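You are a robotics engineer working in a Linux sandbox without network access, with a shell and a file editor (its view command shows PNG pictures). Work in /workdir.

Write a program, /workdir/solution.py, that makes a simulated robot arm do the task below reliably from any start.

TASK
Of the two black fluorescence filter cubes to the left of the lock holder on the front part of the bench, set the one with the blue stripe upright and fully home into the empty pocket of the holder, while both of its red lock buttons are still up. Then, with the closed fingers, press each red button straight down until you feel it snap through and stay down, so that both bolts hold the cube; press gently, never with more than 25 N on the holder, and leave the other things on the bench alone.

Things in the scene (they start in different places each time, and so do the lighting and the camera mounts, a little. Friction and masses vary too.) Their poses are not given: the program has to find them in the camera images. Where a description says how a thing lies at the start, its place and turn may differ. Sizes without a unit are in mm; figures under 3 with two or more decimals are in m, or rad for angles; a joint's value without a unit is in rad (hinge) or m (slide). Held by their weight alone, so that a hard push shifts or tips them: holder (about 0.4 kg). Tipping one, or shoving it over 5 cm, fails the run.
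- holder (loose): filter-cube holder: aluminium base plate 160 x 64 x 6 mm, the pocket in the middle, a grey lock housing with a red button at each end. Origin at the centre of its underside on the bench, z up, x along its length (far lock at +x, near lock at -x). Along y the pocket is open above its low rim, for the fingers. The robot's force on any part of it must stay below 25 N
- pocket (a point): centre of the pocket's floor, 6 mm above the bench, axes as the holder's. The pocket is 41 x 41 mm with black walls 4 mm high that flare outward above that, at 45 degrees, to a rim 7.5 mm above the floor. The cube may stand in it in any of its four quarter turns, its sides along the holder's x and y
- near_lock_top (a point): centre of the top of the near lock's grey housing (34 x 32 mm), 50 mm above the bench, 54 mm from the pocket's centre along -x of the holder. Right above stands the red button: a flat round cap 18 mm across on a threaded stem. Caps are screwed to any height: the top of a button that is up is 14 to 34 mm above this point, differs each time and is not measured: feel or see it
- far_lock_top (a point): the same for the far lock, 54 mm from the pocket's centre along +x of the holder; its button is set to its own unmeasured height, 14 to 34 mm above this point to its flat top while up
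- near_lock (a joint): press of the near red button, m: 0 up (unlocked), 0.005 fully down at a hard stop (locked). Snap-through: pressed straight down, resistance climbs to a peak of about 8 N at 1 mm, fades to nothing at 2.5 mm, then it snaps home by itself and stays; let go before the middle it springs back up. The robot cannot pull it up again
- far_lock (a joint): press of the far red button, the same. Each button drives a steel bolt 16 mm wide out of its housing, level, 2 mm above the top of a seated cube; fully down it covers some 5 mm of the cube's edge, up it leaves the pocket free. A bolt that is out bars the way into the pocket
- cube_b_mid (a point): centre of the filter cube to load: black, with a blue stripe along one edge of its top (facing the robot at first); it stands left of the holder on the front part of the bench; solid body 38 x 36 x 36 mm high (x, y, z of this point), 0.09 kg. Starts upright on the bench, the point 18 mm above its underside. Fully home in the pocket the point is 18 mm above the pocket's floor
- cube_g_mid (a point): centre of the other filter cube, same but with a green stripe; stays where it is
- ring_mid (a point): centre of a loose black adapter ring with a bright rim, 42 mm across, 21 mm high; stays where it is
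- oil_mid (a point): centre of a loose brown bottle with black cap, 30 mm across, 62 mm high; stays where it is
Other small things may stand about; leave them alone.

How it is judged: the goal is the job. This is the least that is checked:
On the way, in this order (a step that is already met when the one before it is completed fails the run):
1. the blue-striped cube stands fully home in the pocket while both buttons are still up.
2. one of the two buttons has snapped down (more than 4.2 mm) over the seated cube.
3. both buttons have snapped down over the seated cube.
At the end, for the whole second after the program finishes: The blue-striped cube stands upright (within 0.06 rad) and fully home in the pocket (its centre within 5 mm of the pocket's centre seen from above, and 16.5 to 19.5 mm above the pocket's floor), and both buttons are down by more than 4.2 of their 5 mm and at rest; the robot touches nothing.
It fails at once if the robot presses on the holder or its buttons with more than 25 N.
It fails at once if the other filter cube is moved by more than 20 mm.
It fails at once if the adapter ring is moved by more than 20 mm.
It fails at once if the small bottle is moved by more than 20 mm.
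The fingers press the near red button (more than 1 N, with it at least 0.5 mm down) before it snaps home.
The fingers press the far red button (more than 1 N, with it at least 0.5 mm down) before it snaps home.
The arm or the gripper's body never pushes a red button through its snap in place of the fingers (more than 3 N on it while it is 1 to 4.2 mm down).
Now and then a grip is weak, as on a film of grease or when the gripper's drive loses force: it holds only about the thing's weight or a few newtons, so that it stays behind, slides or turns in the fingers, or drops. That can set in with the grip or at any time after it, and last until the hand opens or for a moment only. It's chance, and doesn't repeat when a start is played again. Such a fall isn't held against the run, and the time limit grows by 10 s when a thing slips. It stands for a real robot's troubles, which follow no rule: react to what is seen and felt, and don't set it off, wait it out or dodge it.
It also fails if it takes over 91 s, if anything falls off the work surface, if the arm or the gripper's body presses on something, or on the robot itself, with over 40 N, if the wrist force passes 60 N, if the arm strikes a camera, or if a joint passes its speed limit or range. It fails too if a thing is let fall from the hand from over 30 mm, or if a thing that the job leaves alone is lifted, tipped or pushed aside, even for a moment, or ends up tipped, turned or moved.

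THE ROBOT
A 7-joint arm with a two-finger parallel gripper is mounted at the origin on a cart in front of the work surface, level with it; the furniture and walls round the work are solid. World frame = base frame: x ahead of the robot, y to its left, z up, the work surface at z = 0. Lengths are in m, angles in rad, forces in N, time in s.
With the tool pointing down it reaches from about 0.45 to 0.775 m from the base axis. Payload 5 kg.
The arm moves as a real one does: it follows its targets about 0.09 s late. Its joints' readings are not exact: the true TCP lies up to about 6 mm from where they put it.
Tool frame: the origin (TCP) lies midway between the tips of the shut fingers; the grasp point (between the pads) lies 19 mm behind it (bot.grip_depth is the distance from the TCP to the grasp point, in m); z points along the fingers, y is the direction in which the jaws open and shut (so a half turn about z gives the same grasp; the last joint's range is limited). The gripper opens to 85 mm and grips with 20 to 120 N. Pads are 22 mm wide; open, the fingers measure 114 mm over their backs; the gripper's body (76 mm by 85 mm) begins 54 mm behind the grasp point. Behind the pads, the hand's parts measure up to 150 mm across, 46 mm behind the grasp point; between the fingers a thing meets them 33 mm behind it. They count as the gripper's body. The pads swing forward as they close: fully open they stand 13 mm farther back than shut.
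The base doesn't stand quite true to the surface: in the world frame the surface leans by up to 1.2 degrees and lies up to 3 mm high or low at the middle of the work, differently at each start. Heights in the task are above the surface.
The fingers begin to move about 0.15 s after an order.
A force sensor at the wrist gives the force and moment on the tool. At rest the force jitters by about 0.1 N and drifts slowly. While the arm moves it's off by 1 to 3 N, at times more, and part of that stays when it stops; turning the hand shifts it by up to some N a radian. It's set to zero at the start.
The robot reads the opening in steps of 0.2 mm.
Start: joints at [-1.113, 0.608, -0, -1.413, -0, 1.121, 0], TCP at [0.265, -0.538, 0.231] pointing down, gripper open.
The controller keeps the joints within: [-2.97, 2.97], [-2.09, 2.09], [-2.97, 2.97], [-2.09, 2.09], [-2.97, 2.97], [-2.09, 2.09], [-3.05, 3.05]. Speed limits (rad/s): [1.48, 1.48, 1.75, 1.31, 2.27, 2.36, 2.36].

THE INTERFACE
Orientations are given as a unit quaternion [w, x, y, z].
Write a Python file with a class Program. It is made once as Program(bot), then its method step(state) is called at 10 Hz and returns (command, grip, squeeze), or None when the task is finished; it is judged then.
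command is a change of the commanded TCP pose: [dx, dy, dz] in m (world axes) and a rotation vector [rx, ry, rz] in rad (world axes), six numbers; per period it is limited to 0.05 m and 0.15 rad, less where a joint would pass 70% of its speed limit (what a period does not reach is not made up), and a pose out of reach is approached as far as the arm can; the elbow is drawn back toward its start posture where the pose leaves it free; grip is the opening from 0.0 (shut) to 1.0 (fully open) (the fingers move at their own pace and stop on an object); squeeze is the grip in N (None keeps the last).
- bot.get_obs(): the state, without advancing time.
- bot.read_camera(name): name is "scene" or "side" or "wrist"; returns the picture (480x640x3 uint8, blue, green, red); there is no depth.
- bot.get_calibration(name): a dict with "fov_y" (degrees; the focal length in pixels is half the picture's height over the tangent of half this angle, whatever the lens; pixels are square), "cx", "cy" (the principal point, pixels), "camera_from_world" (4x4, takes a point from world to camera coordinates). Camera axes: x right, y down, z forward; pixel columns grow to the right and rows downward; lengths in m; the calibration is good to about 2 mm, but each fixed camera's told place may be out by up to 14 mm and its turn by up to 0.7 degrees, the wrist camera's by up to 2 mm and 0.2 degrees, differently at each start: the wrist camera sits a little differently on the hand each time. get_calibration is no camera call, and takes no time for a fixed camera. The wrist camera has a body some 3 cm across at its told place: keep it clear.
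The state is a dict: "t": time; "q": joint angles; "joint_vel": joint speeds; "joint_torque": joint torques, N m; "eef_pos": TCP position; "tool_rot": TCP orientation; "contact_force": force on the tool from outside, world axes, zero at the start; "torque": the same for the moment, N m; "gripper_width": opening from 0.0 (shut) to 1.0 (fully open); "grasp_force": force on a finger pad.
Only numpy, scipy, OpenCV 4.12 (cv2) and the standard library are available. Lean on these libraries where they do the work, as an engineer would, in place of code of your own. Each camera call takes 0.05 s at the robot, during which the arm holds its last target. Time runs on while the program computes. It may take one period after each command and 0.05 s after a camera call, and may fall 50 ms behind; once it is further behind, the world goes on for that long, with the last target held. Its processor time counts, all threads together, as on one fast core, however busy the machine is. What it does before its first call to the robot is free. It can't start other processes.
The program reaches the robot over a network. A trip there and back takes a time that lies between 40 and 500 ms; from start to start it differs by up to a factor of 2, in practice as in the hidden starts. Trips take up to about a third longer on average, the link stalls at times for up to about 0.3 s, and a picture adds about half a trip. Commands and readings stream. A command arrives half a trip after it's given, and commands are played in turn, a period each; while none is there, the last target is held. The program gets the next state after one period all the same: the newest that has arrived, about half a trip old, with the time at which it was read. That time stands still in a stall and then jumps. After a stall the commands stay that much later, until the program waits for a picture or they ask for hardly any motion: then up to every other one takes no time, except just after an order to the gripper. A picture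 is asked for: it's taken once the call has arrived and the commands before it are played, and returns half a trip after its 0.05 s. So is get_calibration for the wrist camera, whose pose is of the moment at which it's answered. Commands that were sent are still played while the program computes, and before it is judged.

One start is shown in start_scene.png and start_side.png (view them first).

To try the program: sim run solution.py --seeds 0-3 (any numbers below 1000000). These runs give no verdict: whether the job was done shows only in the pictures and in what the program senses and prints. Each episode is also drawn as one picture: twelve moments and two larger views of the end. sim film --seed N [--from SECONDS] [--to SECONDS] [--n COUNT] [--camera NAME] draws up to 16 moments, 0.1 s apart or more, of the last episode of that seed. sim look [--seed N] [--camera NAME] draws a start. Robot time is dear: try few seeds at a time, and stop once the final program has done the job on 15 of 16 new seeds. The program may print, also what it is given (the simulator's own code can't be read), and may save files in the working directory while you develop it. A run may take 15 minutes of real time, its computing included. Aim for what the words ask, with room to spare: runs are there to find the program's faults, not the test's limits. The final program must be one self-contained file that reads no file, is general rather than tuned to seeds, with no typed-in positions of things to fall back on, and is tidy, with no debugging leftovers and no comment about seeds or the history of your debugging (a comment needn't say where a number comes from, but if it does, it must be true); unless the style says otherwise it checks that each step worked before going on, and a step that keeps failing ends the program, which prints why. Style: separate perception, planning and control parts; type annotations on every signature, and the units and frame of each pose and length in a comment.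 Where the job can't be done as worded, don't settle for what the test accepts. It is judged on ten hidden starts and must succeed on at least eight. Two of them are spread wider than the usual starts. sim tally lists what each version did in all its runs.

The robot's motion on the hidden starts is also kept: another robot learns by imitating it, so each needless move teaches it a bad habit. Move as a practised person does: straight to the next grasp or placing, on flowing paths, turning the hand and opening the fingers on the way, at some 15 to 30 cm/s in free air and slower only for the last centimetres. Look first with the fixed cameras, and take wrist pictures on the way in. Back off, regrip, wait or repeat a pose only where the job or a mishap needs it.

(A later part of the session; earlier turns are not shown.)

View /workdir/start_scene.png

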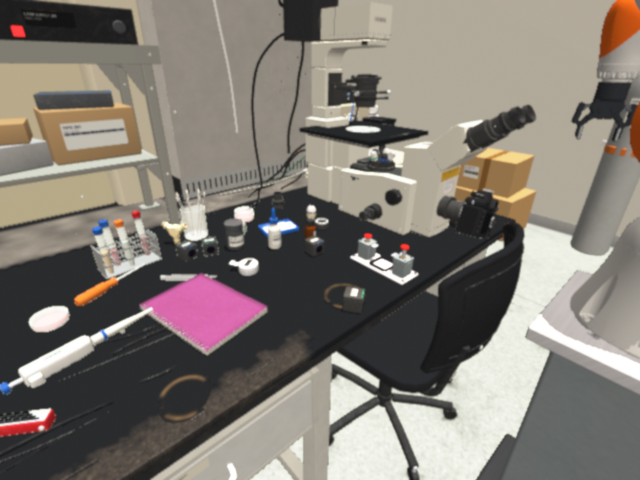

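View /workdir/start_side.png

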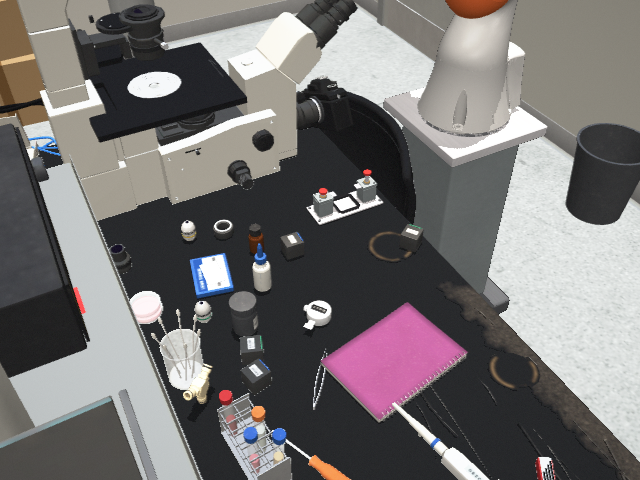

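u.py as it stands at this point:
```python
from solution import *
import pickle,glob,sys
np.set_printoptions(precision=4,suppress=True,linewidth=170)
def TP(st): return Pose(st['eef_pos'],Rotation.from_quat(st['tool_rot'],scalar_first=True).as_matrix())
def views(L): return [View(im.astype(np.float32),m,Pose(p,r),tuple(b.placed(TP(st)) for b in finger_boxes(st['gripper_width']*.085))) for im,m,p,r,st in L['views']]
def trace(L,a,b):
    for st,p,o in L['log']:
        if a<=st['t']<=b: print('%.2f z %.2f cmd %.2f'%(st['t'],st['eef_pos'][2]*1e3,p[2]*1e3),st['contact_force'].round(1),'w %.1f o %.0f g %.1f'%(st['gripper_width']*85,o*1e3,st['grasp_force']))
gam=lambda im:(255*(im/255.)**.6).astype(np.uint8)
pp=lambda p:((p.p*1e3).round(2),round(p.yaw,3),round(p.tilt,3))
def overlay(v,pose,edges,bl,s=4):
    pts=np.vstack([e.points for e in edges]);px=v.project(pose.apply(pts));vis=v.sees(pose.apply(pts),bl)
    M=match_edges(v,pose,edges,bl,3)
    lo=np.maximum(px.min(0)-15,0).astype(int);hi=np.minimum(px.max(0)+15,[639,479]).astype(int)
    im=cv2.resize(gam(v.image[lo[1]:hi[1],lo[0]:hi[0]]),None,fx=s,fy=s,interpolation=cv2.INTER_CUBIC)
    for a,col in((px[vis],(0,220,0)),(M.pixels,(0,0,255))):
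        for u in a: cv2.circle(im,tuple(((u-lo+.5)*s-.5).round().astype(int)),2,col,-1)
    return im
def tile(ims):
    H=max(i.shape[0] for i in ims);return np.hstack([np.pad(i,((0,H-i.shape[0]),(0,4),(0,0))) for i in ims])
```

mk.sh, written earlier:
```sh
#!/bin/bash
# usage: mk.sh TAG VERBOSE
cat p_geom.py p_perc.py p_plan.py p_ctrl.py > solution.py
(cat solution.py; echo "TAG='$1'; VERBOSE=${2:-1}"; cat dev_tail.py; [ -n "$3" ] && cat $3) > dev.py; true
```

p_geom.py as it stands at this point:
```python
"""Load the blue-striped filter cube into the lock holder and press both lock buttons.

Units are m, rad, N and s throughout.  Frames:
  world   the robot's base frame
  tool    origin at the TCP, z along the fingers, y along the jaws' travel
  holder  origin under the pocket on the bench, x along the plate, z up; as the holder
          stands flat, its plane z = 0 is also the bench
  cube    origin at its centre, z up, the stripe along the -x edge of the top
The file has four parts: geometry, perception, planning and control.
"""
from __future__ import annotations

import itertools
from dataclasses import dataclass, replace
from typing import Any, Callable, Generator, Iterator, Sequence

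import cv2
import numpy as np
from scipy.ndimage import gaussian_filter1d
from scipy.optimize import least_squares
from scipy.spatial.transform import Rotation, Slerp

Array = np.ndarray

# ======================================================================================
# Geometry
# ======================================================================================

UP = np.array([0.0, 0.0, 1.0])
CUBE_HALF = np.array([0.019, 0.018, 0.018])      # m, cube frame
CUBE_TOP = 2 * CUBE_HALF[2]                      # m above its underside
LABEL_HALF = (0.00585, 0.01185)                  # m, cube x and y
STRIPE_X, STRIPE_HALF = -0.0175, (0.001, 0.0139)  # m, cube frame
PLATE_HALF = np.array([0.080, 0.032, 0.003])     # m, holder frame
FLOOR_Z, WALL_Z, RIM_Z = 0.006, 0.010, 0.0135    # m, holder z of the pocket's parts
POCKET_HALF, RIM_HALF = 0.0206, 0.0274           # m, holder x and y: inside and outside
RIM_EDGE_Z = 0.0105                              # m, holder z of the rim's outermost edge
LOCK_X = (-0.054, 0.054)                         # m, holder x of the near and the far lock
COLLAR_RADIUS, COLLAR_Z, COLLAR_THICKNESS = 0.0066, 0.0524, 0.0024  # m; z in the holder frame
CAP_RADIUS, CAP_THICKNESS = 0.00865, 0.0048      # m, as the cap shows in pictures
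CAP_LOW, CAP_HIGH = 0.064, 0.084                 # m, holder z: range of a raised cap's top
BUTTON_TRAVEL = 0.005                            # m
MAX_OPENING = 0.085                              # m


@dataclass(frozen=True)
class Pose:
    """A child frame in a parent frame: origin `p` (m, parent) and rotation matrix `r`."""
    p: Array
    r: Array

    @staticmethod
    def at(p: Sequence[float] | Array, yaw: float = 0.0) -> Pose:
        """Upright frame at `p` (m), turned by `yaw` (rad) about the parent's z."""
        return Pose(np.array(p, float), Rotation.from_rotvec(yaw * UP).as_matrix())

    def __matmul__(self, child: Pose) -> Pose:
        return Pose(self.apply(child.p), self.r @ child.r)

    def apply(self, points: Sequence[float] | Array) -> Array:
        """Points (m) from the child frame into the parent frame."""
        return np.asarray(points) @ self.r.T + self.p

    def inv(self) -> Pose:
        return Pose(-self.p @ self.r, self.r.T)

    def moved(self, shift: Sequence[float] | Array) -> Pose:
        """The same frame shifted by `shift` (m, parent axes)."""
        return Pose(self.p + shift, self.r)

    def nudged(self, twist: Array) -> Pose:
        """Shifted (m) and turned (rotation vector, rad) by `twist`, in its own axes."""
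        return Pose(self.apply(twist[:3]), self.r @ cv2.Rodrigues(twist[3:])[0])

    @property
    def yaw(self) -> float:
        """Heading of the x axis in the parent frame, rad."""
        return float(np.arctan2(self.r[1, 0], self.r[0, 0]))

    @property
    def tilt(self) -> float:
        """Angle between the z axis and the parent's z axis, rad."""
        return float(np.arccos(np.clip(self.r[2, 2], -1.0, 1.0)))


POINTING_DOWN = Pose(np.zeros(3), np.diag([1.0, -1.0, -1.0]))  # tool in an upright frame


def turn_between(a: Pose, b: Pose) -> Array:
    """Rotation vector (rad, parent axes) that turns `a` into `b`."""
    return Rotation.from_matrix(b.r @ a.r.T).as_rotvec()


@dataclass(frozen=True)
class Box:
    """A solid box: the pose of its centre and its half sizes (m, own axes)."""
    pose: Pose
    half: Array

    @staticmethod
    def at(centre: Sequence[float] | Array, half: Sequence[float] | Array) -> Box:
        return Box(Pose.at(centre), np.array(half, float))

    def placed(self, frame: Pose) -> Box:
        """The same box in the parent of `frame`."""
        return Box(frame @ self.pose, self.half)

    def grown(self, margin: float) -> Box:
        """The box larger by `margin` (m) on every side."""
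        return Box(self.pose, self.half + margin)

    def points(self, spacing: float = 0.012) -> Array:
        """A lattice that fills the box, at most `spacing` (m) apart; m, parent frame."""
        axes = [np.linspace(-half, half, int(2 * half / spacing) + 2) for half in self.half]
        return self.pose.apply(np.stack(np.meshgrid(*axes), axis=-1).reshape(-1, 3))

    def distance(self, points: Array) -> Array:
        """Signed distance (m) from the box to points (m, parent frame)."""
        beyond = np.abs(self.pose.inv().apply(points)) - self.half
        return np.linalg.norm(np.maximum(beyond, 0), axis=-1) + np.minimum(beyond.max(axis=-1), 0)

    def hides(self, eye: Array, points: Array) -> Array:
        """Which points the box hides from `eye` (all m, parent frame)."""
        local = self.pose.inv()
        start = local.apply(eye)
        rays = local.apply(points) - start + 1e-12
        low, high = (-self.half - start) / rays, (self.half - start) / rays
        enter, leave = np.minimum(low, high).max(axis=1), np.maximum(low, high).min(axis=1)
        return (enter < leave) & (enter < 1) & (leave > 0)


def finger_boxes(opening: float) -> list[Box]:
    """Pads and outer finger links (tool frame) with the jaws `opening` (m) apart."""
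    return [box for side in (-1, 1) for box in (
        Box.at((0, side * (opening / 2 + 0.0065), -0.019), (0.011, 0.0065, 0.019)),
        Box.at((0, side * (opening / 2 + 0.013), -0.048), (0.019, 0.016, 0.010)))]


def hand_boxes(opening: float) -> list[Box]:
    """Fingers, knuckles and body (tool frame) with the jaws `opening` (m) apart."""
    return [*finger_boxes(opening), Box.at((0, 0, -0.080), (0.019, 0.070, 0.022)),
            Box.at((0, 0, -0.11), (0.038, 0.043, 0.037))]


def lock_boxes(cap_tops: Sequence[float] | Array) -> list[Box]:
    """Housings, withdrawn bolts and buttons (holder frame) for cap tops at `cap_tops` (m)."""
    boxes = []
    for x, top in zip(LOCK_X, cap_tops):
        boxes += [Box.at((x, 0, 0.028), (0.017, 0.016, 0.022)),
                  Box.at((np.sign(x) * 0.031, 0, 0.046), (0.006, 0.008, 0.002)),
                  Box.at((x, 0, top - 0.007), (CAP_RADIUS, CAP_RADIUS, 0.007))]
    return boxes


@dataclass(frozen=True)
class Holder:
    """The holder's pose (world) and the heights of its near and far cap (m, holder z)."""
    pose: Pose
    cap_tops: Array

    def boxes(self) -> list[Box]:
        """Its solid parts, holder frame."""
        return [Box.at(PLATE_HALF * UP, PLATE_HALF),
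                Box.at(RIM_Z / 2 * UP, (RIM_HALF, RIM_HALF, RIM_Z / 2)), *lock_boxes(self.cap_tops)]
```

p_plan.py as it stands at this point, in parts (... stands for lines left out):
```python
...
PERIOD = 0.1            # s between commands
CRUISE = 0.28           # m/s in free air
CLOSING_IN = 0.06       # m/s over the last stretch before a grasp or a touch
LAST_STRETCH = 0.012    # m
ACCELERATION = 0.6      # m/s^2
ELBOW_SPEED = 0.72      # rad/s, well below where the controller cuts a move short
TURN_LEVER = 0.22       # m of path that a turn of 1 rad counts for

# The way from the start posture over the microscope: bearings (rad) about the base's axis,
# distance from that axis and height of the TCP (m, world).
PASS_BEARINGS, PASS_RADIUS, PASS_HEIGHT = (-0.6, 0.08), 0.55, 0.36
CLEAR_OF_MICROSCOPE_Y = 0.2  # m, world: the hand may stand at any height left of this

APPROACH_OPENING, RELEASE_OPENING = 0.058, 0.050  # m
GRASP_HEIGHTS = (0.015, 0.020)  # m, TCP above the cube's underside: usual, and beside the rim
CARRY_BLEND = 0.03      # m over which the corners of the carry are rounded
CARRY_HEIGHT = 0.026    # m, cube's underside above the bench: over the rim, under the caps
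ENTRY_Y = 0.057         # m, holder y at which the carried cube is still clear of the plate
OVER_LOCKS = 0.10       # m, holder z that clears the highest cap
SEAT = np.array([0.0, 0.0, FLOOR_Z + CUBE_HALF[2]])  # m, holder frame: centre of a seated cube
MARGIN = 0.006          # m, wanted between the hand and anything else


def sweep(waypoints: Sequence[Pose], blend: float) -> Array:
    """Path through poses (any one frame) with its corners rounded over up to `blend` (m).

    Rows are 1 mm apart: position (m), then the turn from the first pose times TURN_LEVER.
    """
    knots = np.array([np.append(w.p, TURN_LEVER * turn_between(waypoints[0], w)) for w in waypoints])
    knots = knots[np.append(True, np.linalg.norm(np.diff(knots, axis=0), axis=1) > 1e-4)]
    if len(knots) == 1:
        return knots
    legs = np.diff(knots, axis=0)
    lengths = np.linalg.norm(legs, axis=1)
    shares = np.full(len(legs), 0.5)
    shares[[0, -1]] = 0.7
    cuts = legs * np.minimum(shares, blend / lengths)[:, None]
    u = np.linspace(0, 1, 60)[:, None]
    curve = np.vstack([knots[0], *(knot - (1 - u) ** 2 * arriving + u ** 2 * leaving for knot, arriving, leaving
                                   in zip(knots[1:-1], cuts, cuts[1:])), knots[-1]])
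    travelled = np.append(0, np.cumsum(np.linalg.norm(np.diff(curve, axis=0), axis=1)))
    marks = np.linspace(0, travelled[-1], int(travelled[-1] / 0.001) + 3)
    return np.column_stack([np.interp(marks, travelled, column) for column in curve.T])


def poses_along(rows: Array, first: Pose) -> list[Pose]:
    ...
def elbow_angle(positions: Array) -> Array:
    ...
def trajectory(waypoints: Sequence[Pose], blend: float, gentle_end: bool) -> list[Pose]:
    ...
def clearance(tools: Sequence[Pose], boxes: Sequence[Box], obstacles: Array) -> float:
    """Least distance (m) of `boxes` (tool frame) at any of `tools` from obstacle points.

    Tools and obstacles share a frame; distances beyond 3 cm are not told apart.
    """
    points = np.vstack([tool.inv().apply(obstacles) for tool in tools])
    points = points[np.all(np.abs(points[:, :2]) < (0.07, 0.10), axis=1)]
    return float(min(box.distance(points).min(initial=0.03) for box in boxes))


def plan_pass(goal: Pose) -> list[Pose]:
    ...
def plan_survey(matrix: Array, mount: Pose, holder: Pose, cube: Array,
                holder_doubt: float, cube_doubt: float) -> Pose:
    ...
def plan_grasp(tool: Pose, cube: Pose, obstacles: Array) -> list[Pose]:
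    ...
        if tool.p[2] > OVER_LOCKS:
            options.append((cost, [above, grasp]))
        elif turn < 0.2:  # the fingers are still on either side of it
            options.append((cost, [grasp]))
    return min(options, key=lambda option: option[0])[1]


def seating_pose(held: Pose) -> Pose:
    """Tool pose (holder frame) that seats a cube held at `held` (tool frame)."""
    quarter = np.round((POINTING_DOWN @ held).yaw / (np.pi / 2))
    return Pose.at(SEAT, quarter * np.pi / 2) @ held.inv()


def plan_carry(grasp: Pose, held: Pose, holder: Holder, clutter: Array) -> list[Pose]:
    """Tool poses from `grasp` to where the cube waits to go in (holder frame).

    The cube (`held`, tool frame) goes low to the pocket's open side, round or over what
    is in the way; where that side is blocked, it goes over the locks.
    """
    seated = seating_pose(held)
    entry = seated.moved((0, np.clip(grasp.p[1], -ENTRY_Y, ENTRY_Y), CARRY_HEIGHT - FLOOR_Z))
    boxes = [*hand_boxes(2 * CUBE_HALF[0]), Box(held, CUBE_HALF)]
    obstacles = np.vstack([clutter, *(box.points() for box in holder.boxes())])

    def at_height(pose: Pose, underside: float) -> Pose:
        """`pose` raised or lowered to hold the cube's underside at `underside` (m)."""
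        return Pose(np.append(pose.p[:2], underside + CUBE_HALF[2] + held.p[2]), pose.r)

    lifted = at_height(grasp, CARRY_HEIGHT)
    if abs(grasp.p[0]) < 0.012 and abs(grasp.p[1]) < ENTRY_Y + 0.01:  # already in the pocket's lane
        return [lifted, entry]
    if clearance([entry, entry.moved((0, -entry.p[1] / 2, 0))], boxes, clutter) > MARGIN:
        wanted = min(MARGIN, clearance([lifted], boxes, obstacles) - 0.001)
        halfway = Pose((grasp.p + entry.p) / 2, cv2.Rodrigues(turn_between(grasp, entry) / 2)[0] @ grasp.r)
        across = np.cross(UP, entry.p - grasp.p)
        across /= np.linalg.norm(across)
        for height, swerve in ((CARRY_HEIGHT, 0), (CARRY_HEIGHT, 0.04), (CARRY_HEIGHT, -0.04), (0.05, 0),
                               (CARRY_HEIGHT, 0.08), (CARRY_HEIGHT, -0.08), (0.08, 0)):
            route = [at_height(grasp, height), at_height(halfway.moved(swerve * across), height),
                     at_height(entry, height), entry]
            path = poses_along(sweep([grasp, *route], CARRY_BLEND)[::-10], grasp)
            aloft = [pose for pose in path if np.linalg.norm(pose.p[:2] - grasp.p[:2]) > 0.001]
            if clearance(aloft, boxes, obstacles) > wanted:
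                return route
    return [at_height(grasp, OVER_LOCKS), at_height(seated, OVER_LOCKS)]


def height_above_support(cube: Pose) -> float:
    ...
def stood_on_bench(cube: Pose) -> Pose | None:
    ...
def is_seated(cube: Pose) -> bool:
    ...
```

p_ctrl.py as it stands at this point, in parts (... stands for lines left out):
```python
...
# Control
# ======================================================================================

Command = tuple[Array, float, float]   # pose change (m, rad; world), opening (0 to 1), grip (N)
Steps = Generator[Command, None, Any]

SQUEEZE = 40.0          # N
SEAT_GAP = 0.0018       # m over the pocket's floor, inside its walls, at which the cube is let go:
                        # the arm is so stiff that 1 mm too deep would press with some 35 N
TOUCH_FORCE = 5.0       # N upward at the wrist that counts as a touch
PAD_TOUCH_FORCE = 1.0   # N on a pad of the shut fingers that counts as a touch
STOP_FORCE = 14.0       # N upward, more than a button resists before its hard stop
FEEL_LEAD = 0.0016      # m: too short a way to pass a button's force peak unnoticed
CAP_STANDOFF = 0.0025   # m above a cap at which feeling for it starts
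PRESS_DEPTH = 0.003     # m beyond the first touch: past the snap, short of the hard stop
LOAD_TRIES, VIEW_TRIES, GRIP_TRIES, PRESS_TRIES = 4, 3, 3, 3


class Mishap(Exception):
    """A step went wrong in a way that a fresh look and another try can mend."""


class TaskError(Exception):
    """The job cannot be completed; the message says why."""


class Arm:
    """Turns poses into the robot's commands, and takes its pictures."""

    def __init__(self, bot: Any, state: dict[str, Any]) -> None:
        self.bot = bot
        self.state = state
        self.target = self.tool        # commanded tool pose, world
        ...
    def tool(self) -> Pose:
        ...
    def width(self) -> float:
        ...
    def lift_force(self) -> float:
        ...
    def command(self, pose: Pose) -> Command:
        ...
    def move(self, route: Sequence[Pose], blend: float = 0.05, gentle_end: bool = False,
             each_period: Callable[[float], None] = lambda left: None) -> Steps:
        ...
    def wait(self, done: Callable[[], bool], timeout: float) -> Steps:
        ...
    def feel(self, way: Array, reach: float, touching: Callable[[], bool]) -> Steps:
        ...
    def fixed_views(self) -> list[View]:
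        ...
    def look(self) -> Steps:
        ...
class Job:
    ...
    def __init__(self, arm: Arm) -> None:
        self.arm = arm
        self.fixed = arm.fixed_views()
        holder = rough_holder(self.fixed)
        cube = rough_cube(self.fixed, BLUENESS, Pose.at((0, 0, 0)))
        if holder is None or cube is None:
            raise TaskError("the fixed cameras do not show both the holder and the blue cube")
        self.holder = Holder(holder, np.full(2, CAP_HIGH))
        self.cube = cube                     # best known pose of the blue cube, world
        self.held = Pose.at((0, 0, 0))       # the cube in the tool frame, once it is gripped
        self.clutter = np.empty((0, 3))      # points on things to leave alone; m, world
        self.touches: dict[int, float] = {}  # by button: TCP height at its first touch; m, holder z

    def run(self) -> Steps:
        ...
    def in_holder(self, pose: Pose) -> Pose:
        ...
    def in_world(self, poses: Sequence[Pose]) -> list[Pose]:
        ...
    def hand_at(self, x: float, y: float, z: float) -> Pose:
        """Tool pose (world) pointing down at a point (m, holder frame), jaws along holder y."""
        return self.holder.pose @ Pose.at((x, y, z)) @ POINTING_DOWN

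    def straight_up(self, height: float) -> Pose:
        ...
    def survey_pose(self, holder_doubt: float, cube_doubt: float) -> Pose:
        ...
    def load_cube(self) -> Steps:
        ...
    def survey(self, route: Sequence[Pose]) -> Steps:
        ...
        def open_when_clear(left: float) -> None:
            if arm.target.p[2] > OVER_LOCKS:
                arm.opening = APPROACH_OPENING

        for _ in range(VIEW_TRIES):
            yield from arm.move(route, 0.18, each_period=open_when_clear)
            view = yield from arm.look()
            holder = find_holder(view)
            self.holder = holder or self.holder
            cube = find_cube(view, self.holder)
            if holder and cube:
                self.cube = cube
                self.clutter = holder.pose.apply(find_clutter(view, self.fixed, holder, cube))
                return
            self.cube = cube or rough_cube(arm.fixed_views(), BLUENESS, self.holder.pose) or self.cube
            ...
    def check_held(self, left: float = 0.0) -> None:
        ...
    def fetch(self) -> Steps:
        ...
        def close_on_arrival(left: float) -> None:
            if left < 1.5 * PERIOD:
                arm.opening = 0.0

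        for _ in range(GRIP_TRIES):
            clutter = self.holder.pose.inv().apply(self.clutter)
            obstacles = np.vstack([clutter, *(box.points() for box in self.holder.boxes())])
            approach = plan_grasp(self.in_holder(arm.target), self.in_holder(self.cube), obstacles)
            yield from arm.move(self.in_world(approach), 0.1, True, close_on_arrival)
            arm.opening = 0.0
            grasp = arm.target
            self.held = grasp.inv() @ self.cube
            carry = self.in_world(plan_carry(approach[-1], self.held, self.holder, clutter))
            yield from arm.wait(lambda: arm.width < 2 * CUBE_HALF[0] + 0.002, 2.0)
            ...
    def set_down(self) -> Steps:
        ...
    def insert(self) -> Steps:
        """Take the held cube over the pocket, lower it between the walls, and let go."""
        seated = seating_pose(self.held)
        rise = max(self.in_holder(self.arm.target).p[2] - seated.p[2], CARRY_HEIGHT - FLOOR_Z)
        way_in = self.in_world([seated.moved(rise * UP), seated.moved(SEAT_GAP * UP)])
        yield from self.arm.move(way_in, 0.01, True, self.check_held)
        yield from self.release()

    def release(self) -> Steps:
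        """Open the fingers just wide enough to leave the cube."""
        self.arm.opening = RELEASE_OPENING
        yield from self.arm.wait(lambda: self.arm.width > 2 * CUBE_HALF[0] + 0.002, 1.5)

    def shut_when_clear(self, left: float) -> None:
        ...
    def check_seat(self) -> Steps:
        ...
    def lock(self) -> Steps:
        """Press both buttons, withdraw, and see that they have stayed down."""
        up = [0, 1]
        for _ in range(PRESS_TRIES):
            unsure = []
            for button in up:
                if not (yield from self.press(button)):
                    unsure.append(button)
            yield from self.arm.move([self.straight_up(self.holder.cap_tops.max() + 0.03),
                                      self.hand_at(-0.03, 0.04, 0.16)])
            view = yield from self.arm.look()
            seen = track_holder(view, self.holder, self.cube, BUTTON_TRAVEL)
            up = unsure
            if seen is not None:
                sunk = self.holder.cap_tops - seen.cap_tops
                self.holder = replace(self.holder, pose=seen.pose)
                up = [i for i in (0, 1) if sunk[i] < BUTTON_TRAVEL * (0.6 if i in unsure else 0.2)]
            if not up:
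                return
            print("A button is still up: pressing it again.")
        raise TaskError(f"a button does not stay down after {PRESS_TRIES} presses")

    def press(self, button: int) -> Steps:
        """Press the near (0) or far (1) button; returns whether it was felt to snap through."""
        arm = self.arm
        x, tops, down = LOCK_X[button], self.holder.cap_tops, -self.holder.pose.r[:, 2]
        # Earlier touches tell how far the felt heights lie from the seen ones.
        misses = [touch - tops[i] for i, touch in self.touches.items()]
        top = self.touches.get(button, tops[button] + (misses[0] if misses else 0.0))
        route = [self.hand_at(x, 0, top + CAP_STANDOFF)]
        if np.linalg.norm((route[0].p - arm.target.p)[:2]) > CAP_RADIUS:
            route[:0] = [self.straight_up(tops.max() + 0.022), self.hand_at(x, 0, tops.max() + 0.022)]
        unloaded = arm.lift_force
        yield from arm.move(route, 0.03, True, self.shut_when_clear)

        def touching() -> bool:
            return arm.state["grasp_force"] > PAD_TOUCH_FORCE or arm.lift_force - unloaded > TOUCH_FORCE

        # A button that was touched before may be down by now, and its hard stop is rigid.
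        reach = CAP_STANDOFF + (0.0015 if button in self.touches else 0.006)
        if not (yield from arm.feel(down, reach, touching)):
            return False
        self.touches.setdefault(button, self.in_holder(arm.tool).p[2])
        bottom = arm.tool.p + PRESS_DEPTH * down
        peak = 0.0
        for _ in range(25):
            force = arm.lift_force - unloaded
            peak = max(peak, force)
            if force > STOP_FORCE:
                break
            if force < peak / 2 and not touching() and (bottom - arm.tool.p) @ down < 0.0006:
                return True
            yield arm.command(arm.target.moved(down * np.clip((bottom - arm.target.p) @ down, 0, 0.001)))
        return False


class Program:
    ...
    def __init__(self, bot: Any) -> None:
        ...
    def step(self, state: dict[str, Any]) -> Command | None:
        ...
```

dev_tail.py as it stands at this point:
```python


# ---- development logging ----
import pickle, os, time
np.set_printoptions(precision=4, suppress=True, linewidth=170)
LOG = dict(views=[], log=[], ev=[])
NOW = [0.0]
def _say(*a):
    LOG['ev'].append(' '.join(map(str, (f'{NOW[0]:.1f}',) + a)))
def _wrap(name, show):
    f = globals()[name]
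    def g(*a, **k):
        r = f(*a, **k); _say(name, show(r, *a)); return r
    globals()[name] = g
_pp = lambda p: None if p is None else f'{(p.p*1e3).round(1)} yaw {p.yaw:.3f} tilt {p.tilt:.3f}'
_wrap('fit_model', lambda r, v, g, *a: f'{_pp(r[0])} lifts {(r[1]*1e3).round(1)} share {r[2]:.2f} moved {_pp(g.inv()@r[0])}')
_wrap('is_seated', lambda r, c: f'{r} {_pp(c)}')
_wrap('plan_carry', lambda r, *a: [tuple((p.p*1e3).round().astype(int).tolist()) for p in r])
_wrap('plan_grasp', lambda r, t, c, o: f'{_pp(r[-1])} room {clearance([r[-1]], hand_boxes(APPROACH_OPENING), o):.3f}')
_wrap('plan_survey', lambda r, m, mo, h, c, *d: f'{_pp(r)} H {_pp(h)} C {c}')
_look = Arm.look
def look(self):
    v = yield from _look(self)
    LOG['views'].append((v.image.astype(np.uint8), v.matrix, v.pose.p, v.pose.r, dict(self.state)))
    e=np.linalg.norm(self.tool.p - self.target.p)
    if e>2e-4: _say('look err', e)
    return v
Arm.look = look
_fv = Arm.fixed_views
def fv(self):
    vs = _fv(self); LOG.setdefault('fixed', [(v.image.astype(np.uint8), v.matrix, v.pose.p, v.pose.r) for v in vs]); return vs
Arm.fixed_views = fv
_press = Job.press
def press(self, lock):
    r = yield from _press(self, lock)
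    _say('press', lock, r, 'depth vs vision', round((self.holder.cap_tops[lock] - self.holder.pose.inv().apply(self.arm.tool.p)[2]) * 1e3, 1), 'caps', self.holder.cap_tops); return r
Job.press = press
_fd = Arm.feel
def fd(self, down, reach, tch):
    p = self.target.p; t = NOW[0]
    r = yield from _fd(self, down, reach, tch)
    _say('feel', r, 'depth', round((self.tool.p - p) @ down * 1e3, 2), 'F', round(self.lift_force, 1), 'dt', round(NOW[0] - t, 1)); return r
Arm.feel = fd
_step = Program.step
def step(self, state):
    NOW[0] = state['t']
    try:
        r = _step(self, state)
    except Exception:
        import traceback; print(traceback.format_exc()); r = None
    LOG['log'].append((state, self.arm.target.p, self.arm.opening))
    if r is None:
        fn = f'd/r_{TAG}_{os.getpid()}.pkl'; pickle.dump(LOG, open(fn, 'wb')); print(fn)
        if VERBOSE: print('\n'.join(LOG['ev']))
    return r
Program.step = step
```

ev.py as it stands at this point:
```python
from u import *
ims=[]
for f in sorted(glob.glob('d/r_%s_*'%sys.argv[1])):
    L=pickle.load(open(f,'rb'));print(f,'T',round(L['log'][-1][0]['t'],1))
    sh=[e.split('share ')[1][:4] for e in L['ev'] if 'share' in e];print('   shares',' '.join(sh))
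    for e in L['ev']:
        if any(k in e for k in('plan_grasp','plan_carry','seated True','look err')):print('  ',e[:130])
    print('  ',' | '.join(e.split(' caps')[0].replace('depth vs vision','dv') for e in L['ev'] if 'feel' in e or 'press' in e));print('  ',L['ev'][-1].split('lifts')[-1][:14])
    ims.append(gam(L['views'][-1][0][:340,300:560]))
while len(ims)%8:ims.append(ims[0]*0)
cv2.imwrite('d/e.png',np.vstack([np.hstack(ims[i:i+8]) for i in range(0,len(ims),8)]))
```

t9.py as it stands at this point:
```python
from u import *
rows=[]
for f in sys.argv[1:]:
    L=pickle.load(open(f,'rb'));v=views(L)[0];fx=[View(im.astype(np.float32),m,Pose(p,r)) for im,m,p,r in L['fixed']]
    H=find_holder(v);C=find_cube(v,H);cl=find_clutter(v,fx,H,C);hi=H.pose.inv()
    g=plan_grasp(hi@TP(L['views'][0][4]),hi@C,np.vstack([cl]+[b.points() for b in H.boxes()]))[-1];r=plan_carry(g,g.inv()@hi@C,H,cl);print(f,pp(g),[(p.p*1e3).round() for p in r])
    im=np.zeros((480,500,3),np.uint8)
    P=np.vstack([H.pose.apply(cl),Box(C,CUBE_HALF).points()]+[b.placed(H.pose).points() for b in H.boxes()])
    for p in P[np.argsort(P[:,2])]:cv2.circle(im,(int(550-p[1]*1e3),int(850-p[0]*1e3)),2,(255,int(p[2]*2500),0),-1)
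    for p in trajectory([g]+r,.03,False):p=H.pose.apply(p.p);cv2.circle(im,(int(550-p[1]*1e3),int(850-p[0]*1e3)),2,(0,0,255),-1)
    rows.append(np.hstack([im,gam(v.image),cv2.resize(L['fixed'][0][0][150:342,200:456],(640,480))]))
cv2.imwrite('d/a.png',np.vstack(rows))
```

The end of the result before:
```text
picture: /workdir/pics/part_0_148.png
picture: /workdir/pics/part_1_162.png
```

```bash
cd /workdir; python3 - <<'E'
from u import *
# warp several runs' fixed pictures; triangulate by tracking reference points into each run
L0=pickle.load(open('d/r_b_1624.pkl','rb'))
pts=[('eye',(835,20),(790,975)),('stage fl',(535,318),(340,1075)),('stage bl',(105,440),(135,1030)),('focus knob',(540,560),(330,1295)),('side knob',(583,432),(418,1235)),('body c2',(618,352),(485,1190)),('neck',(683,262),(565,1150)),('head top',(715,110),(640,1025))]
B=np.float32([[b[0]/3+60-.33,b[1]/3-.33] for _,b,a in pts]);A=np.float32([[a[0]/3+240-.33,(a[1]-780)/3+40-.33] for _,b,a in pts])
sift=cv2.SIFT_create();R=[]
def track(i0,i1,U,box):
    m=np.zeros((480,640),np.uint8);m[box[1]:box[3],box[0]:box[2]]=255
    g0,g1=[cv2.cvtColor(i,cv2.COLOR_BGR2GRAY) for i in(i0,i1)]
    k0,d0=sift.detectAndCompute(g0,m);k,d=sift.detectAndCompute(g1,None);M=[a for a,b in cv2.BFMatcher().knnMatch(d0,d,k=2) if a.distance<.75*b.distance]
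    T,_=cv2.estimateAffine2D(np.float32([k0[a.queryIdx].pt for a in M]),np.float32([k[a.trainIdx].pt for a in M]),ransacReprojThreshold=2);return U@T[:,:2].T+T[:,2]
for f in sorted(glob.glob('d/r_[cd]_*'))+['d/r_b_1624.pkl']:
    L=pickle.load(open(f,'rb'));H=find_holder(views(L)[0]);fx=[aimed_at(View(im.astype(np.float32),m,Pose(p,r)),H) for im,m,p,r in L['fixed']]
    P=[v.matrix@np.c_[v.pose.inv().r,v.pose.inv().p] for v in fx]
    b=track(L0['fixed'][0][0],L['fixed'][0][0],B,(40,0,350,210));a=track(L0['fixed'][1][0],L['fixed'][1][0],A,(280,20,540,230))
    X=cv2.triangulatePoints(P[0],P[1],b.T.astype(float),a.T.astype(float));R.append((X[:3]/X[3]).T);print(f,H.pose.p,H.pose.r[:2,2],R[-1][1])
R=np.array(R)
for (n,_,_),m,s in zip(pts,np.median(R,0),R.std(0)):print(n,m,s)
E
```

```text
d/r_c_1797.pkl [0.5158 0.1797 0.0084] [ 0.0115 -0.0058] [0.64   0.0846 0.265 ]
d/r_c_1798.pkl [0.5834 0.2061 0.0067] [ 0.0056 -0.0018] [0.642  0.0875 0.2607]
d/r_c_1799.pkl [0.6482 0.1398 0.0006] [-0.0033 -0.0216] [0.6399 0.0769 0.2513]
d/r_c_1800.pkl [0.5036 0.2826 0.0059] [-0.0114 -0.0182] [0.6343 0.0746 0.2547]
d/r_d_1954.pkl [0.5119 0.07   0.0069] [0.0059 0.0003] [0.6426 0.0836 0.2566]
d/r_d_1955.pkl [0.5602 0.1303 0.0052] [ 0.0044 -0.0045] [0.6371 0.0797 0.2559]
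d/r_d_1956.pkl [0.6128 0.1438 0.0035] [-0.0087  0.0021] [0.6337 0.0816 0.2589]
d/r_d_1957.pkl [0.4844 0.1506 0.0045] [ 0.0087 -0.0128] [0.6395 0.0779 0.2523]
d/r_d_1986.pkl [0.4873 0.1158 0.0075] [-0.0193  0.0036] [0.6367 0.0874 0.2656]
d/r_d_1994.pkl [0.4969 0.172  0.0061] [ 0.0054 -0.0057] [0.6432 0.0774 0.2557]
d/r_d_1997.pkl [0.4959 0.2302 0.0049] [-0.0148  0.0022] [0.6355 0.084  0.2582]
d/r_d_2005.pkl [0.504  0.1531 0.0003] [-0.0059 -0.0192] [0.6374 0.074  0.2499]
d/r_b_1624.pkl [0.5328 0.1713 0.0023] [-0.0092 -0.0147] [0.634  0.0749 0.2545]
eye [ 0.3299 -0.0488  0.3547] [0.0043 0.0045 0.005 ]
stage fl [0.6374 0.0797 0.2559] [0.0032 0.0046 0.0046]
stage bl [0.9295 0.0705 0.2523] [0.0027 0.0045 0.0055]
focus knob [0.6483 0.0652 0.0426] [0.0016 0.0028 0.0041]
side knob [0.5848 0.0171 0.1087] [0.0019 0.0026 0.004 ]
body c2 [ 0.5392 -0.0106  0.1515] [0.0022 0.0025 0.004 ]
neck [ 0.4732 -0.0255  0.2013] [0.0027 0.0025 0.0042]
head top [ 0.4328 -0.0457  0.3084] [0.0038 0.0038 0.0046]
```

```bash
cd /workdir; python3 - <<'E'
s=open('p_geom.py').read()
s=s.replace('''    """A solid box: the pose of its centre and its half sizes (m, own axes)."""
    pose: Pose
    half: Array
''','''    """A solid box: the pose of its centre and its half sizes (m, own axes)."""
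    pose: Pose
    half: Array
    padding: float = 0.0  # m, added all round in distances; makes a ball of a point
''')
s=s.replace("return Box(frame @ self.pose, self.half)","return replace(self, pose=frame @ self.pose)").replace("return Box(self.pose, self.half + margin)","return replace(self, half=self.half + margin)")
s=s.replace("        return np.linalg.norm(np.maximum(beyond, 0), axis=-1) + np.minimum(beyond.max(axis=-1), 0)","        return np.linalg.norm(beyond.clip(0), axis=-1) + beyond.max(axis=-1).clip(None, 0) - self.padding")
s=s.replace('''    """Fingers, knuckles and body (tool frame) with the jaws `opening` (m) apart."""
    return [*finger_boxes(opening), Box.at((0, 0, -0.080), (0.019, 0.070, 0.022)),
            Box.at((0, 0, -0.11), (0.038, 0.043, 0.037))]''','''    """Fingers, knuckles and body (tool frame) with the jaws `opening` (m) apart."""
    return [*finger_boxes(opening), Box.at((0, 0, -0.080), (0.019, 0.070, 0.022)),
            Box.at((0, 0, -0.125), (0.038, 0.043, 0.052))]


def wrist_boxes(camera: Array) -> list[Box]:
    """The arm's last two links and the camera at `camera` (m), as balls; tool frame."""
    return [Box(Pose.at(centre), np.zeros(3), radius)
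            for centre, radius in ((-0.219 * UP, 0.06), (-0.30 * UP, 0.08), (camera, 0.024))]''')
open('p_geom.py','w').write(s)

s=open('p_plan.py').read()
s=s.replace('''
APPROACH_OPENING,''','''
# The side of the microscope, which is part of the room, that faces the work: centres and
# half sizes (m; world x and y, z above the bench).  Its stage overhangs the bench.
MICROSCOPE = (Box.at((0.733, 0.070, 0.247), (0.100, 0.010, 0.011)),    # stage's edge
              Box.at((0.643, 0.010, 0.247), (0.010, 0.060, 0.011)),    # stage's front
              Box.at((0.670, -0.013, 0.075), (0.135, 0.005, 0.075)),   # body
              Box.at((0.585, 0.005, 0.105), (0.022, 0.014, 0.022)),    # side knob
              Box.at((0.648, 0.030, 0.038), (0.016, 0.038, 0.018)),    # focus knob
              Box.at((0.490, -0.035, 0.225), (0.060, 0.010, 0.080)),   # head
              Box.at((0.370, -0.045, 0.325), (0.060, 0.015, 0.045)))   # eyepieces
MICROSCOPE_MARGIN = 0.012  # m
MOST_CUBE_LEAN, MOST_PRESS_LEAN = 0.24, 0.32  # rad that the hand may lean away from it

APPROACH_OPENING,''')
s=s.replace('''    points = points[np.all(np.abs(points[:, :2]) < (0.07, 0.10), axis=1)]''','''    points = points[np.all(np.abs(points[:, :2]) < (0.13, 0.11), axis=1)]''')
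a=s.index('def seating_pose');b=s.index('    boxes = [*hand_boxes(2 * CUBE')
s=s[:a]+'''def leaning(point: Sequence[float] | Array, lean: float) -> Pose:
    """Frame at `point` (m, holder frame) whose z axis leans by `lean` (rad) toward holder +y."""
    return Pose(np.array(point, float), Rotation.from_rotvec((-lean, 0, 0)).as_matrix())


def seating_pose(held: Pose, lean: float = 0.0) -> Pose:
    """Tool pose (holder frame) that seats a cube held at `held` (tool frame).

    With a `lean` (rad) the cube stands on its left lower edge, and settles when let go.
    """
    quarter = np.round((POINTING_DOWN @ held).yaw / (np.pi / 2))
    edge = np.array([0.0, CUBE_HALF[1], FLOOR_Z])
    return leaning(edge, lean) @ Pose.at(SEAT - edge, quarter * np.pi / 2) @ held.inv()


def release_opening(lean: float) -> float:
    """Opening (m) with which fingers leaning by `lean` (rad) can rise clear of the cube."""
    return RELEASE_OPENING + 0.07 * lean


def microscope_points(holder: Pose) -> Array:
    """Points (m, holder frame) on the microscope, for a holder at `holder` (world)."""
    on_bench = Pose.at(holder.p * (1, 1, 0), holder.yaw)
    return on_bench.inv().apply(np.vstack([box.points(0.018) for box in MICROSCOPE]))


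def plan_lean(holder: Pose, boxes: Sequence[Box], route: Callable[[float], list[Pose]], most: float) -> float:
    """Least lean (rad), up to `most`, that keeps `boxes` (tool frame) off the microscope.

    `route` gives the tool poses (holder frame) to pass for a lean; `holder` is in the world.
    """
    points = microscope_points(holder)
    rooms = {}
    for lean in np.arange(0, most + 0.01, 0.04):
        poses = route(lean)
        rooms[lean] = clearance(poses_along(sweep(poses, 0.005)[::-15], poses[0]), boxes, points)
        if rooms[lean] > MICROSCOPE_MARGIN:
            break
    lean = max(rooms, key=lambda key: rooms[key] - 0.005 * key)
    if rooms[lean] < -0.005:
        raise TaskError("the holder stands too near the microscope for the hand to reach it")
    return float(lean)


def plan_seating_lean(holder: Pose, held: Pose, camera: Array) -> float:
    """Lean (rad) for seating a cube at `held` (tool frame) in a holder at `holder` (world).

    `camera` is the wrist camera's place (m, tool frame).
    """
    return plan_lean(holder, hand_boxes(RELEASE_OPENING) + wrist_boxes(camera), lambda lean: [
        seating_pose(held, lean).moved(rise * UP) for rise in (OVER_LOCKS, SEAT_GAP)], MOST_CUBE_LEAN)


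def plan_pressing_lean(holder: Holder, camera: Array) -> float:
    """Lean (rad) for pressing the buttons and withdrawing; `camera` in m, tool frame."""
    high = holder.cap_tops.max() + 0.03
    (near, far), (near_top, far_top) = LOCK_X, holder.cap_tops - BUTTON_TRAVEL
    points = [(near, 0, near_top), (near, 0, high), (far, 0, high), (far, 0, far_top), (far, 0, high), WITHDRAWN]
    return plan_lean(holder.pose, hand_boxes(0.0) + wrist_boxes(camera),
                     lambda lean: [leaning(point, lean) @ POINTING_DOWN for point in points], MOST_PRESS_LEAN)


def plan_carry(grasp: Pose, held: Pose, lean: float, holder: Holder, clutter: Array) -> list[Pose]:
    """Tool poses from `grasp` to where the cube waits to go in (holder frame, as `clutter`, m).

    The cube (`held`, tool frame) goes low to the pocket's open side, round or over what
    is in the way; where that side is blocked, it goes over the locks, leaning by `lean` (rad).
    """
    entry = seating_pose(held).moved((0, np.clip(grasp.p[1], -ENTRY_Y, ENTRY_Y), CARRY_HEIGHT - FLOOR_Z))
'''+s[b:]
s=s.replace("return [at_height(grasp, OVER_LOCKS), at_height(seated, OVER_LOCKS)]","return [at_height(grasp, OVER_LOCKS), seating_pose(held, lean).moved((OVER_LOCKS - FLOOR_Z) * UP)]")
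s=s.replace('''MARGIN = 0.006 ''','''SEAT_GAP = 0.0018       # m over the pocket's floor, inside its walls, at which the cube is let go:
                        # the arm is so stiff that 1 mm too deep would press with some 35 N
WITHDRAWN = (-0.03, 0.055, 0.16)  # m, holder frame: the TCP at the end, both caps in sight
MARGIN = 0.006 ''')
s=s.replace('''

def sweep(''','''

class TaskError(Exception):
    """The job cannot be completed; the message says why."""


def sweep(''')
open('p_plan.py','w').write(s)

s=open('p_ctrl.py').read()
a=s.index('SEAT_GAP = ');b=s.index('TOUCH_FORCE = 5');s=s[:a]+s[b:]
s=s.replace('''class TaskError(Exception):
    """The job cannot be completed; the message says why."""


''','')
s=s.replace('''        self.clutter = np.empty''','''        self.cube_lean = self.press_lean = 0.0  # rad, away from the microscope
        self.clutter = np.empty''')
s=s.replace('''        """Tool pose (world) pointing down at a point (m, holder frame), jaws along holder y."""
        return self.holder.pose @ Pose.at((x, y, z)) @ POINTING_DOWN''','''        """Tool pose (world) for pressing, with the TCP at a point (m, holder frame)."""
        return self.holder.pose @ leaning((x, y, z), self.press_lean) @ POINTING_DOWN''')
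s=s.replace('''                self.clutter = holder.pose.apply(find_clutter(view, self.fixed, holder, cube))
''','''                self.clutter = holder.pose.apply(find_clutter(view, self.fixed, holder, cube))
                self.press_lean = plan_pressing_lean(holder, arm.mount.p)
''')
s=s.replace('''            yield from arm.move(self.in_world(approach), 0.1, True, close_on_arrival)
            arm.opening = 0.0
            grasp = arm.target
            self.held = grasp.inv() @ self.cube
            carry = self.in_world(plan_carry(approach[-1], self.held, self.holder, clutter))
''','''            if clearance(approach, wrist_boxes(arm.mount.p), microscope_points(self.holder.pose)) < 0:
                raise TaskError("the cube lies too near the microscope to be grasped")
            yield from arm.move(self.in_world(approach), 0.1, True, close_on_arrival)
            arm.opening = 0.0
            grasp = arm.target
            self.held = grasp.inv() @ self.cube
            self.cube_lean = plan_seating_lean(self.holder.pose, self.held, arm.mount.p)
            carry = self.in_world(plan_carry(approach[-1], self.held, self.cube_lean, self.holder, clutter))
''')
s=s.replace('''        seated = seating_pose(self.held)
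        rise''','''        seated = seating_pose(self.held, self.cube_lean)
        rise''')
s=s.replace('''        self.arm.opening = RELEASE_OPENING
''','''        self.arm.opening = release_opening(self.in_holder(self.arm.target @ POINTING_DOWN).tilt)
''')
s=s.replace("self.hand_at(-0.03, 0.04, 0.16)","self.hand_at(*WITHDRAWN)")
s=s.replace('''        top = self.touches.get(button, tops[button] + (misses[0] if misses else 0.0))
''','''        top = self.touches.get(button, tops[button] + (misses[0] if misses else TIP_HALF * self.press_lean))
''').replace('CAP_STANDOFF = 0.0025','TIP_HALF = 0.0065       # m, half the thickness of the shut fingertips\nCAP_STANDOFF = 0.0025')
open('p_ctrl.py','w').write(s)
s=open('dev_tail.py').read()
s=s.replace("_look = Arm.look","_wrap('plan_lean', lambda r, h, b, route, most: f'{r} room {clearance(route(r), b, microscope_points(h)):.3f} H {_pp(h)}')\n_look = Arm.look");open('dev_tail.py','w').write(s)
E
sed -i "s/'plan_grasp',/'plan_lean','plan_grasp',/" ev.py; sed -i 's/g.inv()@hi@C,H,cl/g.inv()@hi@C,0,H,cl/' t9.py; ./mk.sh f 0; python3 - <<'E'
from u import *
import time
cam=np.array([.08,-.023,-.143]);held=(Pose.at((0,0,-.003))@POINTING_DOWN).inv();K=np.array([[527,0,324],[0,527,237],[0,0,1.]])
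L=pickle.load(open('d/r_d_1955.pkl','rb'));v=views(L)[0];mount=TP(L['views'][0][4]).inv()@v.pose;start=TP(L['log'][0][0])
M=np.vstack([b.points(.018) for b in MICROSCOPE])
for x,y,yaw in[(.55,.2,0),(.512,.07,.17),(.49,.07,-.3),(.46,.07,0),(.55,.09,-.3),(.596,.104,.05),(.61,.104,0),(.658,.129,.14),(.648,.14,-.16),(.65,.105,.1),(.62,.125,-.4),(.68,.13,-.3)]:
    H=Holder(Pose.at((x,y,0),yaw),np.array([.084,.084]));t=time.time()
    try:
        a=plan_seating_lean(H.pose,held,cam);b=plan_pressing_lean(H,cam);t=time.time()-t
        r=clearance([seating_pose(held,a).moved(k*UP) for k in(0,.02,.05,.1)],hand_boxes(.05)+wrist_boxes(cam),microscope_points(H.pose))
        r2=clearance([leaning((xx,0,z),b)@POINTING_DOWN for xx in LOCK_X for z in(.08,.114)],hand_boxes(0)+wrist_boxes(cam),microscope_points(H.pose))
        tr=min(clearance(trajectory([start]+plan_pass(plan_survey(K,mount,H.pose,np.array([cx,y+dy,.018]),.015,.025)),.18,False),hand_boxes(.058)+wrist_boxes(cam),M) for cx in(.45,.63) for dy in(.12,.25))
        print(x,y,yaw,a,round(r,3),b,round(r2,3),'transit',round(tr,3),round(t,3))
    except TaskError as e:print(x,y,yaw,e)
E
```

```text
0.55 0.2 0 0.0 0.03 0.0 0.03 transit 0.03 0.018
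0.512 0.07 0.17 0.04 0.014 0.04 0.013 transit 0.03 0.055
0.49 0.07 -0.3 the holder stands too near the microscope for the hand to reach it
0.46 0.07 0 0.0 0.016 0.08 0.013 transit 0.03 0.055
0.55 0.09 -0.3 the holder stands too near the microscope for the hand to reach it
0.596 0.104 0.05 0.24 0.012 0.32 0.003 transit 0.03 0.157
0.61 0.104 0 0.2 0.004 0.32 0.003 transit 0.03 0.172
0.658 0.129 0.14 0.12 0.004 0.32 0.012 transit 0.03 0.135
0.648 0.14 -0.16 0.08 0.006 0.28 0.011 transit 0.03 0.095
0.65 0.105 0.1 0.24 -0.004 0.32 0.004 transit 0.03 0.187
0.62 0.125 -0.4 0.2 0.01 0.32 0.004 transit 0.03 0.15
0.68 0.13 -0.3 0.12 0.004 0.24 0.007 transit 0.03 0.148
```

```bash
cd /workdir; sed -i 's/Box.at((0, 0, -0.080), (0.019, 0.070, 0.022)),/Box.at((0, 0, -0.080), (0.019, 0.064 + 0.13 * opening, 0.022)),/' p_geom.py; ./mk.sh f 0; python3 - <<'E'
from u import *
cam=np.array([.08,-.023,-.143]);held=(Pose.at((0,0,-.003))@POINTING_DOWN).inv()
bn='padL linkL padR linkR knuckle body l7 l6 cam'.split();mn='stage front body sknob fknob head eye'.split()
def worst(T,H,o):
    B=Pose.at(H.p,H.yaw).inv();return min((round(b.distance(T.inv().apply(B.apply(m.points(.01)))).min(),3),n,k) for b,n in zip(hand_boxes(o)+wrist_boxes(cam),bn) for m,k in zip(MICROSCOPE,mn))
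for x,y,yaw in[(.49,.07,-.3),(.55,.09,-.3),(.596,.104,.05),(.61,.104,0),(.648,.14,-.16),(.65,.105,.1),(.62,.125,-.4)]:
    H=Pose.at((x,y,0),yaw);print(x,y,yaw)
    for l in(0,.12,.24,.32):print('  ',l,worst(seating_pose(held,l),H,.05),[worst(leaning((.054,0,z),l)@POINTING_DOWN,H,0) for z in(.06,.08,.114)],worst(leaning((.054,0,.08),l)@Pose.at((0,0,0),1.57)@POINTING_DOWN,H,0))
E
```

```text
0.49 0.07 -0.3
   0 (np.float64(0.016), 'l6', 'head') [(np.float64(-0.003), 'knuckle', 'body'), (np.float64(-0.009), 'cam', 'front'), (np.float64(-0.016), 'cam', 'front')] (np.float64(0.008), 'linkR', 'sknob')
   0.12 (np.float64(0.038), 'knuckle', 'head') [(np.float64(0.003), 'knuckle', 'body'), (np.float64(-0.007), 'cam', 'front'), (np.float64(-0.02), 'cam', 'front')] (np.float64(0.013), 'linkR', 'sknob')
   0.24 (np.float64(0.047), 'body', 'sknob') [(np.float64(0.01), 'knuckle', 'body'), (np.float64(-0.001), 'cam', 'stage'), (np.float64(-0.018), 'cam', 'stage')] (np.float64(0.018), 'knuckle', 'sknob')
   0.32 (np.float64(0.049), 'body', 'sknob') [(np.float64(0.012), 'knuckle', 'sknob'), (np.float64(0.007), 'cam', 'stage'), (np.float64(-0.009), 'cam', 'stage')] (np.float64(0.021), 'linkR', 'sknob')
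0.55 0.09 -0.3
   0 (np.float64(0.014), 'knuckle', 'sknob') [(np.float64(-0.022), 'l7', 'front'), (np.float64(-0.01), 'body', 'stage'), (np.float64(-0.02), 'cam', 'stage')] (np.float64(-0.015), 'body', 'stage')
   0.12 (np.float64(0.015), 'knuckle', 'sknob') [(np.float64(-0.024), 'l7', 'stage'), (np.float64(-0.01), 'body', 'stage'), (np.float64(-0.015), 'cam', 'stage')] (np.float64(-0.015), 'body', 'stage')
   0.24 (np.float64(0.02), 'knuckle', 'sknob') [(np.float64(-0.011), 'l7', 'stage'), (np.float64(-0.01), 'body', 'stage'), (np.float64(-0.01), 'body', 'stage')] (np.float64(-0.015), 'body', 'stage')
   0.32 (np.float64(0.026), 'knuckle', 'sknob') [(np.float64(-0.002), 'body', 'stage'), (np.float64(-0.008), 'body', 'stage'), (np.float64(-0.01), 'body', 'stage')] (np.float64(-0.006), 'body', 'stage')
0.596 0.104 0.05
   0 (np.float64(-0.016), 'l7', 'stage') [(np.float64(-0.026), 'l7', 'stage'), (np.float64(-0.017), 'body', 'stage'), (np.float64(-0.017), 'body', 'stage')] (np.float64(-0.012), 'body', 'stage')
   0.12 (np.float64(0.005), 'l7', 'stage') [(np.float64(-0.004), 'l7', 'stage'), (np.float64(0.001), 'body', 'stage'), (np.float64(-0.003), 'body', 'stage')] (np.float64(0.006), 'body', 'stage')
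   0.24 (np.float64(0.023), 'linkR', 'fknob') [(np.float64(0.02), 'l7', 'stage'), (np.float64(0.019), 'body', 'stage'), (np.float64(0.008), 'knuckle', 'front')] (np.float64(0.024), 'body', 'stage')
   0.32 (np.float64(0.024), 'padR', 'fknob') [(np.float64(0.027), 'padR', 'fknob'), (np.float64(0.031), 'body', 'stage'), (np.float64(0.005), 'knuckle', 'stage')] (np.float64(0.036), 'body', 'stage')
0.61 0.104 0
   0 (np.float64(-0.027), 'l7', 'stage') [(np.float64(-0.028), 'l7', 'stage'), (np.float64(-0.019), 'body', 'stage'), (np.float64(-0.019), 'body', 'stage')] (np.float64(-0.014), 'body', 'stage')
   0.12 (np.float64(-0.003), 'l7', 'stage') [(np.float64(-0.006), 'l7', 'stage'), (np.float64(-0.0), 'body', 'stage'), (np.float64(-0.005), 'body', 'stage')] (np.float64(0.004), 'body', 'stage')
   0.24 (np.float64(0.012), 'padR', 'fknob') [(np.float64(0.018), 'l7', 'stage'), (np.float64(0.017), 'body', 'stage'), (np.float64(0.008), 'knuckle', 'front')] (np.float64(0.022), 'body', 'stage')
   0.32 (np.float64(0.012), 'padR', 'fknob') [(np.float64(0.025), 'padR', 'fknob'), (np.float64(0.029), 'body', 'stage'), (np.float64(0.005), 'knuckle', 'stage')] (np.float64(0.034), 'body', 'stage')
0.648 0.14 -0.16
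   0 (np.float64(0.0), 'l7', 'stage') [(np.float64(-0.004), 'l7', 'stage'), (np.float64(0.003), 'body', 'stage'), (np.float64(0.003), 'body', 'stage')] (np.float64(0.006), 'l7', 'stage')
   0.12 (np.float64(0.025), 'linkR', 'fknob') [(np.float64(0.02), 'l7', 'stage'), (np.float64(0.021), 'body', 'stage'), (np.float64(0.013), 'knuckle', 'stage')] (np.float64(0.025), 'body', 'stage')
   0.24 (np.float64(0.036), 'linkR', 'fknob') [(np.float64(0.043), 'body', 'stage'), (np.float64(0.038), 'body', 'stage'), (np.float64(0.014), 'knuckle', 'stage')] (np.float64(0.043), 'body', 'stage')
   0.32 (np.float64(0.04), 'padR', 'fknob') [(np.float64(0.055), 'body', 'stage'), (np.float64(0.044), 'knuckle', 'stage'), (np.float64(0.021), 'knuckle', 'stage')] (np.float64(0.053), 'body', 'stage')
0.65 0.105 0.1
   0 (np.float64(-0.035), 'l7', 'stage') [(np.float64(-0.023), 'l7', 'stage'), (np.float64(-0.014), 'body', 'stage'), (np.float64(-0.014), 'body', 'stage')] (np.float64(-0.01), 'body', 'stage')
   0.12 (np.float64(-0.007), 'l7', 'stage') [(np.float64(-0.0), 'l7', 'stage'), (np.float64(0.002), 'body', 'stage'), (np.float64(-0.002), 'body', 'stage')] (np.float64(0.007), 'body', 'stage')
   0.24 (np.float64(0.005), 'padR', 'fknob') [(np.float64(0.024), 'l7', 'stage'), (np.float64(0.02), 'body', 'stage'), (np.float64(0.008), 'knuckle', 'stage')] (np.float64(0.024), 'body', 'stage')
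   0.32 (np.float64(0.006), 'padR', 'fknob') [(np.float64(0.038), 'body', 'stage'), (np.float64(0.032), 'body', 'stage'), (np.float64(0.005), 'knuckle', 'stage')] (np.float64(0.036), 'body', 'stage')
0.62 0.125 -0.4
   0 (np.float64(-0.013), 'l7', 'stage') [(np.float64(-0.028), 'l7', 'stage'), (np.float64(-0.021), 'body', 'stage'), (np.float64(-0.021), 'body', 'stage')] (np.float64(-0.02), 'body', 'stage')
   0.12 (np.float64(0.011), 'l7', 'stage') [(np.float64(-0.008), 'l7', 'stage'), (np.float64(-0.01), 'body', 'stage'), (np.float64(-0.011), 'body', 'stage')] (np.float64(-0.006), 'body', 'stage')
   0.24 (np.float64(0.025), 'linkR', 'fknob') [(np.float64(0.009), 'body', 'stage'), (np.float64(0.004), 'body', 'stage'), (np.float64(-0.001), 'body', 'stage')] (np.float64(0.006), 'body', 'stage')
   0.32 (np.float64(0.028), 'padR', 'fknob') [(np.float64(0.02), 'body', 'stage'), (np.float64(0.015), 'body', 'stage'), (np.float64(0.005), 'body', 'stage')] (np.float64(0.018), 'body', 'stage')
```

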